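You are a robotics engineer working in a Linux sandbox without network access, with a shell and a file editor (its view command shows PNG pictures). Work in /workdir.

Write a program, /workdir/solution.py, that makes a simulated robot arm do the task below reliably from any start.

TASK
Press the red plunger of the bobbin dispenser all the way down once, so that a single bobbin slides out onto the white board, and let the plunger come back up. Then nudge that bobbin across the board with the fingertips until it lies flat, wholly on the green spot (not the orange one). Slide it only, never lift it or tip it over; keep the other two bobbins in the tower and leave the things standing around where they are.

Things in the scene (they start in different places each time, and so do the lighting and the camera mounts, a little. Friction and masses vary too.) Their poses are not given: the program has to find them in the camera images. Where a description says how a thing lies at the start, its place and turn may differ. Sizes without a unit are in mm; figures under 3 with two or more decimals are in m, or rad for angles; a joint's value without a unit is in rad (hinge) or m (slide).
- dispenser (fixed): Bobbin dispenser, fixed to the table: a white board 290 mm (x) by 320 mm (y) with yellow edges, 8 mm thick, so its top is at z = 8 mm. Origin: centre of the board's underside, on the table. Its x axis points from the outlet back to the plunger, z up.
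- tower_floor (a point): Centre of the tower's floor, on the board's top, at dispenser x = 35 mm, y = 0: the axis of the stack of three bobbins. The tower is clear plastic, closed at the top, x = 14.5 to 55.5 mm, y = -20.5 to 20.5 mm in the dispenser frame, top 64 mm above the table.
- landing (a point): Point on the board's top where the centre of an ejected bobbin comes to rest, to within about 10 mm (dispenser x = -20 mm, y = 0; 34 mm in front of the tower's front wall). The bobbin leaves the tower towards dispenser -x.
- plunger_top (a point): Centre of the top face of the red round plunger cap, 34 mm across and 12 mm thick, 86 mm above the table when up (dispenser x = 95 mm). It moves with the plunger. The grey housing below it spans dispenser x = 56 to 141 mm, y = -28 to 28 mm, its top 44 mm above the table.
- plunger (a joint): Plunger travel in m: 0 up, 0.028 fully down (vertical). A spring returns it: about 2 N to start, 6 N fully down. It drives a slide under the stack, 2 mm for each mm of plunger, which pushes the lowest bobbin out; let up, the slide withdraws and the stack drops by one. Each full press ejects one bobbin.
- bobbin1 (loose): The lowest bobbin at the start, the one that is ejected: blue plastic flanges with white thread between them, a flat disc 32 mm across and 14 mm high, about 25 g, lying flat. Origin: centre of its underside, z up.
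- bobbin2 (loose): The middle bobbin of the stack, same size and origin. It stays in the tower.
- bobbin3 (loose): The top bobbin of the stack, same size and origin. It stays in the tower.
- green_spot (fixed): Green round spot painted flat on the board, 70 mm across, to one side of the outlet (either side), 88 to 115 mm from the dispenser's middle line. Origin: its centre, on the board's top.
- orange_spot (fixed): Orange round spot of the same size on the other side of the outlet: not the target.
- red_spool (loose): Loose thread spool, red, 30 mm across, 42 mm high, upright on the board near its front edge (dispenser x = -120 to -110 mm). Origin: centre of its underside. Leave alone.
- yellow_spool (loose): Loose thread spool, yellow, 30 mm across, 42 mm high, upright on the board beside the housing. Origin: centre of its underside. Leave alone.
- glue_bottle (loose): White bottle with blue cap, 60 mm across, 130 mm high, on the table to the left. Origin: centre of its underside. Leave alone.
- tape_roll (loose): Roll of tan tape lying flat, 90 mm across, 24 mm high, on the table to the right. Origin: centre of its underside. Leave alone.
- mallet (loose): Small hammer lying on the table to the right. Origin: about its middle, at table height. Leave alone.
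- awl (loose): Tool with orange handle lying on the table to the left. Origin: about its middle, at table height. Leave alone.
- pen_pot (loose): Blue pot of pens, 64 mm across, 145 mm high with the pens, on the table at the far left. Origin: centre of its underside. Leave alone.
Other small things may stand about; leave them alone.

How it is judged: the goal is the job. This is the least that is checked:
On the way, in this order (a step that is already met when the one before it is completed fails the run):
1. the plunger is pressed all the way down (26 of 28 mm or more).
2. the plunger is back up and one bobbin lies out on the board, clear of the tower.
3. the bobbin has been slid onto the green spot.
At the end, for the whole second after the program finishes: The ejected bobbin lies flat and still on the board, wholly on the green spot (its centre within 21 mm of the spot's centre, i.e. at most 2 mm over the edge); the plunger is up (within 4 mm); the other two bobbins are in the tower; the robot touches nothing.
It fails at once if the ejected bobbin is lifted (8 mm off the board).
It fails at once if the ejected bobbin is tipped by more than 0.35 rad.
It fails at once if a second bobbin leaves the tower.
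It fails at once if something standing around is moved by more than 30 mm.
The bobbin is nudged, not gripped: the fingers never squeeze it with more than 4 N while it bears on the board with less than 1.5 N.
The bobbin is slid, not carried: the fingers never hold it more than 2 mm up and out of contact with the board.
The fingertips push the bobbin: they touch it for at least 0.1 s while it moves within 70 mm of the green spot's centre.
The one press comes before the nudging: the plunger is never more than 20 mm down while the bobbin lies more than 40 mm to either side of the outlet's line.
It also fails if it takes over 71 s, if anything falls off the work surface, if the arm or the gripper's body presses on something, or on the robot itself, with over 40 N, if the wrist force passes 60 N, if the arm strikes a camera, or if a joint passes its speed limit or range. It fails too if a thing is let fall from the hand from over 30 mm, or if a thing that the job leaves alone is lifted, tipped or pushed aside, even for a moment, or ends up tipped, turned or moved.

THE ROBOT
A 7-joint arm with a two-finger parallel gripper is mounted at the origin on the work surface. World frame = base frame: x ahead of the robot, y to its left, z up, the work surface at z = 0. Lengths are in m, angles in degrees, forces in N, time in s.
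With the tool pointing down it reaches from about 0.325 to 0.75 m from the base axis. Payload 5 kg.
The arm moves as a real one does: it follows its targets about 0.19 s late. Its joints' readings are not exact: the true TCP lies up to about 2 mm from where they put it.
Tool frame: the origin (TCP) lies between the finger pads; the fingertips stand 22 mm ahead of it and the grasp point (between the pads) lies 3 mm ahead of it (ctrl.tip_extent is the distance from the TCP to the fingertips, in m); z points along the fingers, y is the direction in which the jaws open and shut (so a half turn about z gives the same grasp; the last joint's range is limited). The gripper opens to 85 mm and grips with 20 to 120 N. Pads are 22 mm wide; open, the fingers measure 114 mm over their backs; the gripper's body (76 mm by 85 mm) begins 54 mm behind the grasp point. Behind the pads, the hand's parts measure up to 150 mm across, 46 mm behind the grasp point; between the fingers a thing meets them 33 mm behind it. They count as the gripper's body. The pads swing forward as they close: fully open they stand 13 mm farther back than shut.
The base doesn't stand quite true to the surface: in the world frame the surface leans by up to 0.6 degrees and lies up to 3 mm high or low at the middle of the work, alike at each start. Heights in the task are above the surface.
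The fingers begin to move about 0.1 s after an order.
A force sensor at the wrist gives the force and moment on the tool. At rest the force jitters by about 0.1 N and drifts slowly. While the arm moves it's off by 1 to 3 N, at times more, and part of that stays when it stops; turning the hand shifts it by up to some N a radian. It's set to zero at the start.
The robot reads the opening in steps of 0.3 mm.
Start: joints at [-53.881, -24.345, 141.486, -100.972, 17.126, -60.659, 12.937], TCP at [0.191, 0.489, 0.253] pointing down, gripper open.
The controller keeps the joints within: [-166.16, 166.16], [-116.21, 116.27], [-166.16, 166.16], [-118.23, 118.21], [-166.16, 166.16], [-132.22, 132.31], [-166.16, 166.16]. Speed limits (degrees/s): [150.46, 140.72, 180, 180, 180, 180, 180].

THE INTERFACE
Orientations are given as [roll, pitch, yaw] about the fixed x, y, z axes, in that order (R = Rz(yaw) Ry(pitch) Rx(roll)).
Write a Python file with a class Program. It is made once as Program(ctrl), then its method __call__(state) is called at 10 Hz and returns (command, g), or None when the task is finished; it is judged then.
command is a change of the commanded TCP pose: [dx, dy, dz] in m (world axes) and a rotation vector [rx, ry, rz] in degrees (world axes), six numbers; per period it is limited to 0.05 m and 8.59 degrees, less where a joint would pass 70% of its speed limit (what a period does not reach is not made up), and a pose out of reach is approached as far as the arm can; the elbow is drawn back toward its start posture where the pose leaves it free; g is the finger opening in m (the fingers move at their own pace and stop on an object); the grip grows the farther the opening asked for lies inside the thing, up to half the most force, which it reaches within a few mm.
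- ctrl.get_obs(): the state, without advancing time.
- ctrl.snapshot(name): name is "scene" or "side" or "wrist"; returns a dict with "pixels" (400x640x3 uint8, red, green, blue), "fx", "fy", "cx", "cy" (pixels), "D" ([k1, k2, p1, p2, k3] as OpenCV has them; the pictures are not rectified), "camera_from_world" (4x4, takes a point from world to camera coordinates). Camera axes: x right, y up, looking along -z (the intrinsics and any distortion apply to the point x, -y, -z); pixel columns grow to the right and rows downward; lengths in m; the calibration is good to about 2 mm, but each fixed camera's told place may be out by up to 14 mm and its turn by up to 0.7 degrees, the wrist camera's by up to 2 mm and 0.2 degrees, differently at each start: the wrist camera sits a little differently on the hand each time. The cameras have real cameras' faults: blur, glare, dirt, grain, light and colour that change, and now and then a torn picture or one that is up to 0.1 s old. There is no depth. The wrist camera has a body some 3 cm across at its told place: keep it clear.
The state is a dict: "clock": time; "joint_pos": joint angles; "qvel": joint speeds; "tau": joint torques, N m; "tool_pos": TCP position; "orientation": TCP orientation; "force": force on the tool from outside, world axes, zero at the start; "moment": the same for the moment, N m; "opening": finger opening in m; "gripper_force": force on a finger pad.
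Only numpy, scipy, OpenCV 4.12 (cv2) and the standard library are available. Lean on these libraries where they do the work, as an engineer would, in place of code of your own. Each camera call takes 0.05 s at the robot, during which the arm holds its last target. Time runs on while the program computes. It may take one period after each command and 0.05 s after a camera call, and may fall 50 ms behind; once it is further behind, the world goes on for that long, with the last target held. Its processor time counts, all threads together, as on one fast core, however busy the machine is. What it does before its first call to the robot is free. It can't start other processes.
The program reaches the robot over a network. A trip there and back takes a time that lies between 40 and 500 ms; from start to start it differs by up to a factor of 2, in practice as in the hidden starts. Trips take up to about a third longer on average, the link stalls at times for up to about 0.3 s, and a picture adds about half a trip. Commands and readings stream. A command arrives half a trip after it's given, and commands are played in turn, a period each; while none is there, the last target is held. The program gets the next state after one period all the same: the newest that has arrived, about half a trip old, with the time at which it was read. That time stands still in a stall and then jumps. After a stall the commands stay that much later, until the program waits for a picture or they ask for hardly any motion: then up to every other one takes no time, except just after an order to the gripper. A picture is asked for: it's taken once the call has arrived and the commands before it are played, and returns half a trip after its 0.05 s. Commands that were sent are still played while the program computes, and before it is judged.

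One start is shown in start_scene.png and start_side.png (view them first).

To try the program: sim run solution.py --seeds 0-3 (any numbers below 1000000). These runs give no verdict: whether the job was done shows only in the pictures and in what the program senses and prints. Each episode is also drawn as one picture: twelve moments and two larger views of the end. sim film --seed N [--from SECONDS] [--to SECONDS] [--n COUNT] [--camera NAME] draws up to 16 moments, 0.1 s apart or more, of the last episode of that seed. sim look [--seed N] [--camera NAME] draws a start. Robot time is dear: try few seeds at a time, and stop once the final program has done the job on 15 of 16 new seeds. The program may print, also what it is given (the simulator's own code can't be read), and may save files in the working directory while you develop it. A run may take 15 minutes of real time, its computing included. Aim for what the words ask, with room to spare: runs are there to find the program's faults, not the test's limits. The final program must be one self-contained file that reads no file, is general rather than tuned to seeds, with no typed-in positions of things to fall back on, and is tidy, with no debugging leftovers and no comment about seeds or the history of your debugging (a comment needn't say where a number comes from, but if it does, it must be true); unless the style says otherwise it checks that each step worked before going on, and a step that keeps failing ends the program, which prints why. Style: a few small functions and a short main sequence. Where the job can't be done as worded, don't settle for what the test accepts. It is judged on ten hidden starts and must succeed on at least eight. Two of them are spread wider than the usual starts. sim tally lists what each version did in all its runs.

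View /workdir/start_scene.png

View /workdir/start_side.png

```bash
cd /workdir; ls -la; sim --help; sim run --help; sim look --help; sim film --help; nproc
```

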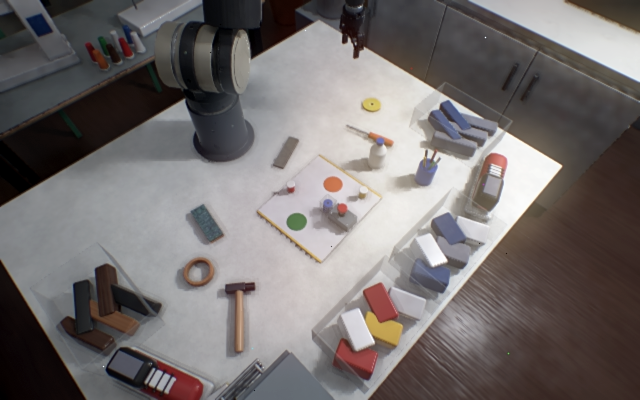

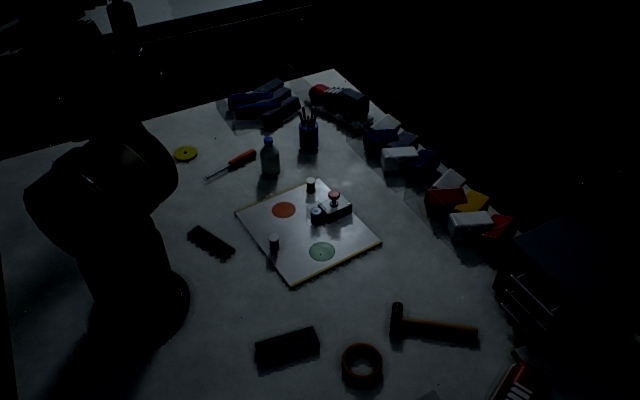

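```text
total 484
drwxr-xr-x  3 agent agent   4096 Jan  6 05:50 .
drwxr-xr-x 23 root  root    4096 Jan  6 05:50 ..
drwxr-xr-x  2 agent agent   4096 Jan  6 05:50 pics
-rw-r--r--  1 agent agent 321571 Jan  1  1970 start_scene.png
-rw-r--r--  1 agent agent 156439 Jan  1  1970 start_side.png
usage: sim [-h] {run,look,film,tally} ...

positional arguments:
  {run,look,film,tally}

options:
  -h, --help            show this help message and exit
usage: sim run [-h] [--seeds SEEDS] [--film] program

positional arguments:
  program

options:
  -h, --help     show this help message and exit
  --seeds SEEDS
  --film
usage: sim look [-h] [--seed SEED] [--camera CAMERA]

options:
  -h, --help       show this help message and exit
  --seed SEED
  --camera CAMERA
usage: sim film [-h] [--seed SEED] [--from START] [--to STOP] [--n N]
                [--camera CAMERA]

options:
  -h, --help       show this help message and exit
  --seed SEED
  --from START
  --to STOP
  --n N
  --camera CAMERA
4
```

```bash
cd /workdir; for s in 1 2 3 4 5 6; do sim look --seed $s --camera scene; done; sim look --seed 1 --camera wrist; sim look --seed 1; ls pics; python3 -c "import cv2,scipy;print(cv2.__version__)"; sim tally
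```

```text
picture: /workdir/pics/look_1.png
picture: /workdir/pics/look_2.png
picture: /workdir/pics/look_3.png
picture: /workdir/pics/look_4.png
picture: /workdir/pics/look_5.png
picture: /workdir/pics/look_6.png
picture: /workdir/pics/look_7.png
picture: /workdir/pics/look_8.png
look_1.png
look_2.png
look_3.png
look_4.png
look_5.png
look_6.png
look_7.png
look_8.png
4.12.0
no runs yet
```

```bash
cd /workdir; python3 -c "
import cv2,numpy as np
im=[cv2.imread(f'pics/look_{i}.png') for i in range(1,9)]
print([i.shape for i in im])
im=[cv2.resize(i,(640,400)) for i in im]
cv2.imwrite('m.png',np.vstack([np.hstack(im[i:i+2]) for i in range(0,8,2)]))"
```

View /workdir/m.png

```text
[(400, 640, 3), (400, 640, 3), (400, 640, 3), (400, 640, 3), (400, 640, 3), (400, 640, 3), (400, 640, 3), (400, 640, 3)]
```

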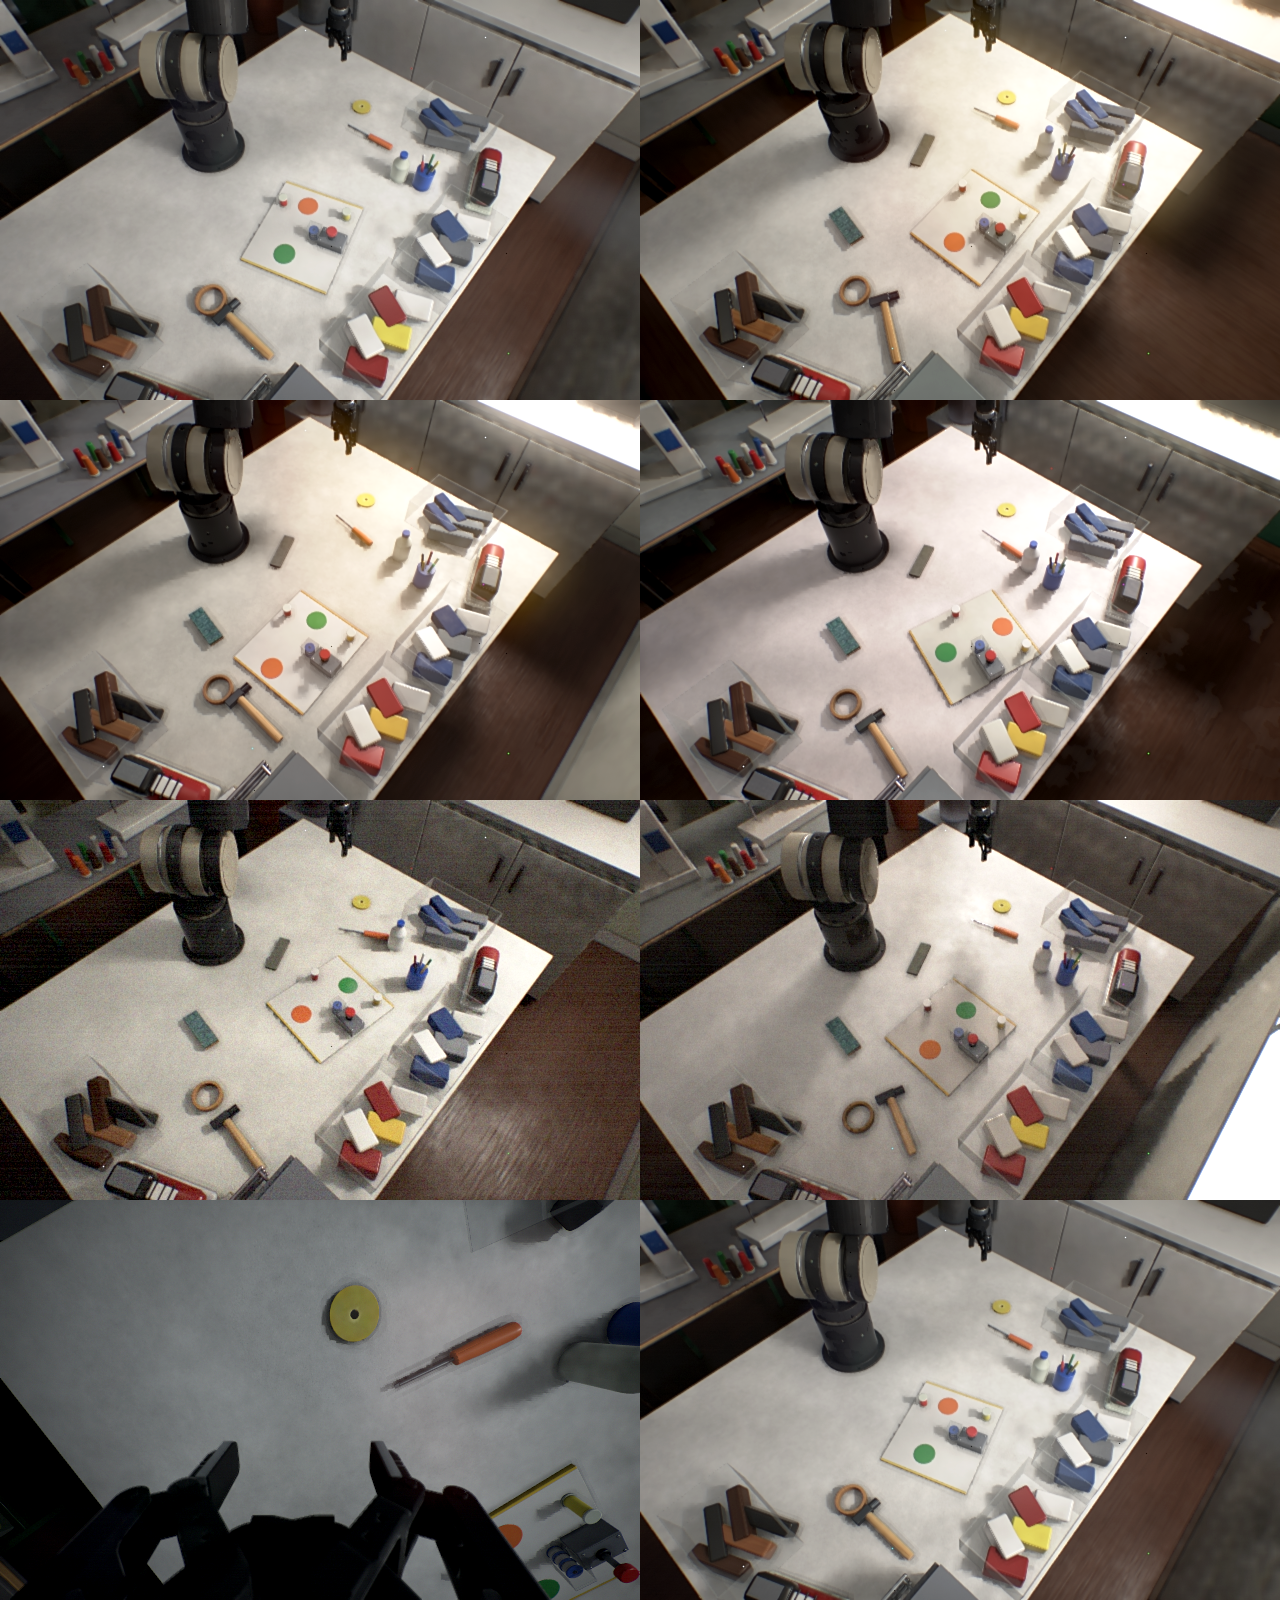

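```bash
cd /workdir; mkdir -p dev; cat > dev/p0.py <<'E'
import numpy as np, pickle
np.set_printoptions(precision=4,suppress=True)
class Program:
    def __init__(s,c): s.c=c
    def __call__(s,st):
        print(st, s.c.tip_extent, [a for a in dir(s.c) if not a.startswith('_')])
        d={}
        for n in ('scene','side','wrist'):
            p=s.c.snapshot(n); d[n]=p
            print(n,{k:v for k,v in p.items() if k not in('pixels','camera_from_world')}); print(np.linalg.inv(p['camera_from_world']))
        pickle.dump((st,d),open('/workdir/dev/p0.pkl','wb'))
        return None
E
sim run dev/p0.py --seeds 1; ls dev . pics
```

```text
seed 1: ran (2.01 s)
  peaks (forces smoothed over 0.04 s; joint_speed as a share of its limit): {'wrist_N': 0.04, 'joint_speed': 0.0}
  printed:
    {'clock': 0.0, 'joint_pos': array([ -53.8805,  -24.3438,  141.4948, -100.9751,   17.1285,  -60.6586,
             12.9373]), 'qvel': array([-0.1939, -0.0157,  0.254 ,  0.1842,  0.1258,  0.2044,  0.1125]), 'tau': array([ -0.1556,  60.9329, -11.405 ,  26.8954,  -1.8346,  -0.0469,
             0.0185]), 'tool_pos': array([0.1911, 0.4889, 0.2533]), 'orientation': array([-179.9972,    0.0086,   68.6438]), 'force': array([0., 0., 0.]), 'moment': array([ 0.0041, -0.0095,  0.0028]), 'gripper_force': 0.0, 'opening': 0.08536500000000001} 0.022 ['PlanningError', 'get_obs', 'snapshot', 'tip_extent']
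    scene {'fx': 382.3, 'fy': 382.3, 'cx': 322.2, 'cy': 206.3, 'D': array([0., 0., 0., 0., 0.])}
    [[ 0.7548 -0.5532  0.3524  0.9515]
     [ 0.6558  0.6237 -0.4254 -0.4843]
     [ 0.0155  0.5522  0.8336  1.0905]
     [ 0.      0.      0.      1.    ]]
    side {'fx': 534.63, 'fy': 534.63, 'cx': 319.5, 'cy': 199.5, 'D': array([0., 0., 0., 0., 0.])}
    [[ 0.8669  0.3529 -0.352   0.0111]
     [-0.4978  0.5765 -0.648  -0.9266]
     [-0.0257  0.737   0.6754  1.057 ]
     [ 0.      0.      0.      1.    ]]
    wrist {'fx': 223.26666666666665, 'fy': 239.26666666666665, 'cx': 319.59999999999997, 'cy': 197.9333333333333, 'D': array([0., 0., 0., 0., 0.])}
    [[ 0.9317  0.3478  0.1051  0.2274]
     [-0.3633  0.891   0.2723  0.555 ]
     [ 0.001  -0.2919  0.9565  0.3736]
     [ 0.      0.      0.      1.    ]]
1 run
.:
dev
m.png
pics
start_scene.png
start_side.png

dev:
p0.pkl
p0.py

pics:
look_1.png
look_2.png
look_3.png
look_4.png
look_5.png
look_6.png
look_7.png
look_8.png
```

```bash
cd /workdir; cat > dev/p1.py <<'E'
import numpy as np, pickle, cv2, time
from scipy.spatial.transform import Rotation as R
np.set_printoptions(precision=4,suppress=True)
def top(p,c,half,z,res):
    n=int(2*half/res); a=(np.arange(n)-(n-1)/2)*res
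    X,Y=np.meshgrid(c[0]+a,c[1]+a); T=p['camera_from_world']
    q=np.stack([X,Y,np.full_like(X,z)],-1)@T[:3,:3].T+T[:3,3]
    u=p['cx']+p['fx']*q[...,0]/-q[...,2]; v=p['cy']+p['fy']*q[...,1]/q[...,2]
    return cv2.remap(p['pixels'],u.astype('f4'),v.astype('f4'),cv2.INTER_LINEAR),X,Y
class Program:
    def __init__(s,c): s.c=c; s.g=s.main(); s.log=[]; s.pics=[]
    def __call__(s,st):
        s.st=st; s.log.append(st); r=next(s.g,None)
        if r is None: pickle.dump((s.log,s.pics),open('/workdir/dev/p1_%d.pkl'%(s.pics[0][1]['pixels'].sum()%10000),'wb'))
        return r
    def snap(s,n): p=s.c.snapshot(n); s.pics.append((n,p)); return p
    def move(s,p,yaw,v=.25):
        d=np.array(p)-s.st['tool_pos']; r=(R.from_euler('xyz',[180,0,yaw],degrees=True)*R.from_euler('xyz',s.st['orientation'],degrees=True).inv()).as_rotvec(degrees=True)
        n=int(max(np.linalg.norm(d)/v,np.linalg.norm(r)/40,.4)*10)+1
        t=np.linspace(0,1,n+1)
        for w in np.diff(3*t*t-2*t**3): yield np.r_[d,r]*w,0.0
        for i in range(12):
            yield np.zeros(6),0.0
            if i%2: print(round(s.st['clock'],2),(s.st['tool_pos']-p)*1000,s.st['orientation'],s.st['force'])
        print(s.st['joint_pos'],s.st['opening'],s.st['gripper_force'])
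    def main(s):
        p=s.snap('scene'); s.snap('side')
        im,X,Y=top(p,(.55,0),.3,.008,.002)
        h=cv2.cvtColor(cv2.GaussianBlur(im,(0,0),1.5),cv2.COLOR_RGB2HSV)
        m=cv2.inRange(h,(40,70,30),(78,255,255)); n,l,st,_=cv2.connectedComponentsWithStats(m); k=1+st[1:,4].argmax()
        g=np.array([X[l==k].mean(),Y[l==k].mean()]); print('green',g)
        c=g-[0,np.sign(g[1])*.1]
        yield from s.move([c[0]-.01,c[1],.2],0)
        for n in('wrist','scene','side'): s.snap(n)
        yield from s.move([c[0]+.0,c[1],.135],0)
        for n in('wrist','scene','side'): s.snap(n)
E
sim run dev/p1.py --seeds 1-2; python3 -c "
import cv2,numpy as np,pickle,glob
rows=[]
for f in sorted(glob.glob('dev/p1_*.pkl')):
    l,p=pickle.load(open(f,'rb')); rows.append(np.vstack([p[i][1]['pixels'] for i in (2,5,6,7)]))
cv2.imwrite('m.png',np.hstack(rows)[...,::-1])"
```

View /workdir/m.png

```text
seed 1: ran (8.68 s)
  peaks (forces smoothed over 0.04 s; joint_speed as a share of its limit): {'wrist_N': 0.79, 'joint_speed': 0.53}
  printed:
    green [ 0.5197 -0.1452]
    3.11 [-6.3707  6.8649  1.2172] [179.9603   0.0564   0.8771] [-0.7374 -1.0662 -0.2428]
    3.32 [-1.6633  1.7887  0.2594] [179.997    0.0606   0.2179] [-1.367  0.003 -0.207]
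    3.52 [0.1682 3.1528 0.8141] [-179.8981   -0.0656    0.3545] [-1.3731  0.2434  0.0071]
    3.72 [-0.3418  1.6377  0.217 ] [-179.9834    0.0252    0.2023] [-1.181   0.0905 -0.1229]
    3.92 [-0.5269  0.8267  0.0021] [179.9829   0.0551   0.1204] [-1.3077  0.1614 -0.1633]
    4.12 [-0.5349  0.8208  0.0484] [179.998    0.0497   0.1145] [-1.2558  0.284  -0.0585]
    [-121.1351  -43.7962  119.8397 -104.0171   44.1992  -59.4527  -19.1251] 0.0 0.0
    5.54 [-2.8248 -0.1442 14.6741] [179.9451   0.1389   0.0464] [-0.176  -0.1546  0.3223]
    5.77 [-1.1701 -1.7026  0.2249] [179.81     0.1915  -0.1446] [-1.2482  0.1373 -0.3595]
    5.95 [0.7078 1.4211 1.4573] [-179.8362   -0.1581    0.0635] [-1.593   0.2592 -0.1226]
    6.17 [0.2618 0.5749 0.4766] [-179.9375   -0.0595    0.0285] [-1.2352 -0.1134 -0.0382]
    6.37 [-0.1183 -0.1682 -0.2416] [179.9594   0.0282  -0.0041] [-1.5075  0.0622 -0.1694]
    6.58 [0.0477 0.0179 0.0684] [-179.9924   -0.0112   -0.0025] [-1.394   0.2129  0.1085]
    [-127.5683  -44.6749  133.9341 -105.5037   42.3956  -48.6798  -15.0827] 0.0 0.0
seed 2: ran (9.52 s)
  peaks (forces smoothed over 0.04 s; joint_speed as a share of its limit): {'wrist_N': 0.77, 'joint_speed': 0.44}
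  printed:
    green [0.5521 0.1368]
    3.13 [-10.2394  10.4036   2.0975] [179.8272  -0.1097   1.8061] [ 0.2724 -0.7345  0.5939]
    3.34 [-1.6418 -0.2776  0.3363] [179.9513  -0.045    0.05  ] [ 0.2369 -0.8477  0.356 ]
    3.52 [-0.5955  1.9517  0.5828] [-179.9327   -0.0247    0.1874] [-0.058  -0.0028  0.2716]
    3.74 [-0.1581  1.3169  0.5065] [-179.9418   -0.0151    0.1134] [-0.393  -0.5785  0.0246]
    3.92 [0.3128 0.3824 0.2392] [-179.9887   -0.0283    0.025 ] [-0.392  -0.1372  0.3298]
    4.11 [0.3393 0.2788 0.2024] [-179.9888   -0.0309    0.0141] [-0.3992 -0.2177  0.259 ]
    [-120.9664  -35.1613  138.9036  -99.6228   27.3063  -55.5976    7.2663] 0.0 0.0
    6.03 [-4.1824 -1.0826 22.8313] [179.8402   0.1478  -0.0402] [-1.5036  0.3141  1.2459]
    6.23 [-2.4894 -3.2914  0.6575] [179.5421   0.4195  -0.1478] [-0.442  -0.5681 -0.6219]
    6.44 [-0.0519  0.4616  1.1317] [-179.8991   -0.0491   -0.0358] [-0.1774  0.0151  0.2572]
    6.64 [0.2955 1.1145 1.4096] [-179.8167   -0.121     0.0275] [-0.8218 -0.4992 -0.2172]
    6.84 [-0.2081 -0.0936  0.0067] [-179.9905    0.0102   -0.0175] [-0.0787 -0.2721  0.1855]
    7.03 [-0.4104 -0.4254 -0.5581] [179.9375   0.0632  -0.0193] [-0.4187 -0.2402  0.0297]
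    [-127.2217  -40.4449  148.1698 -100.2559   27.6615  -47.3952    7.9317] 0.0 0.0
seed 1 drawn, picture: /workdir/pics/film_3_1.png
seed 2 drawn, picture: /workdir/pics/film_3_2.png
2 run
```

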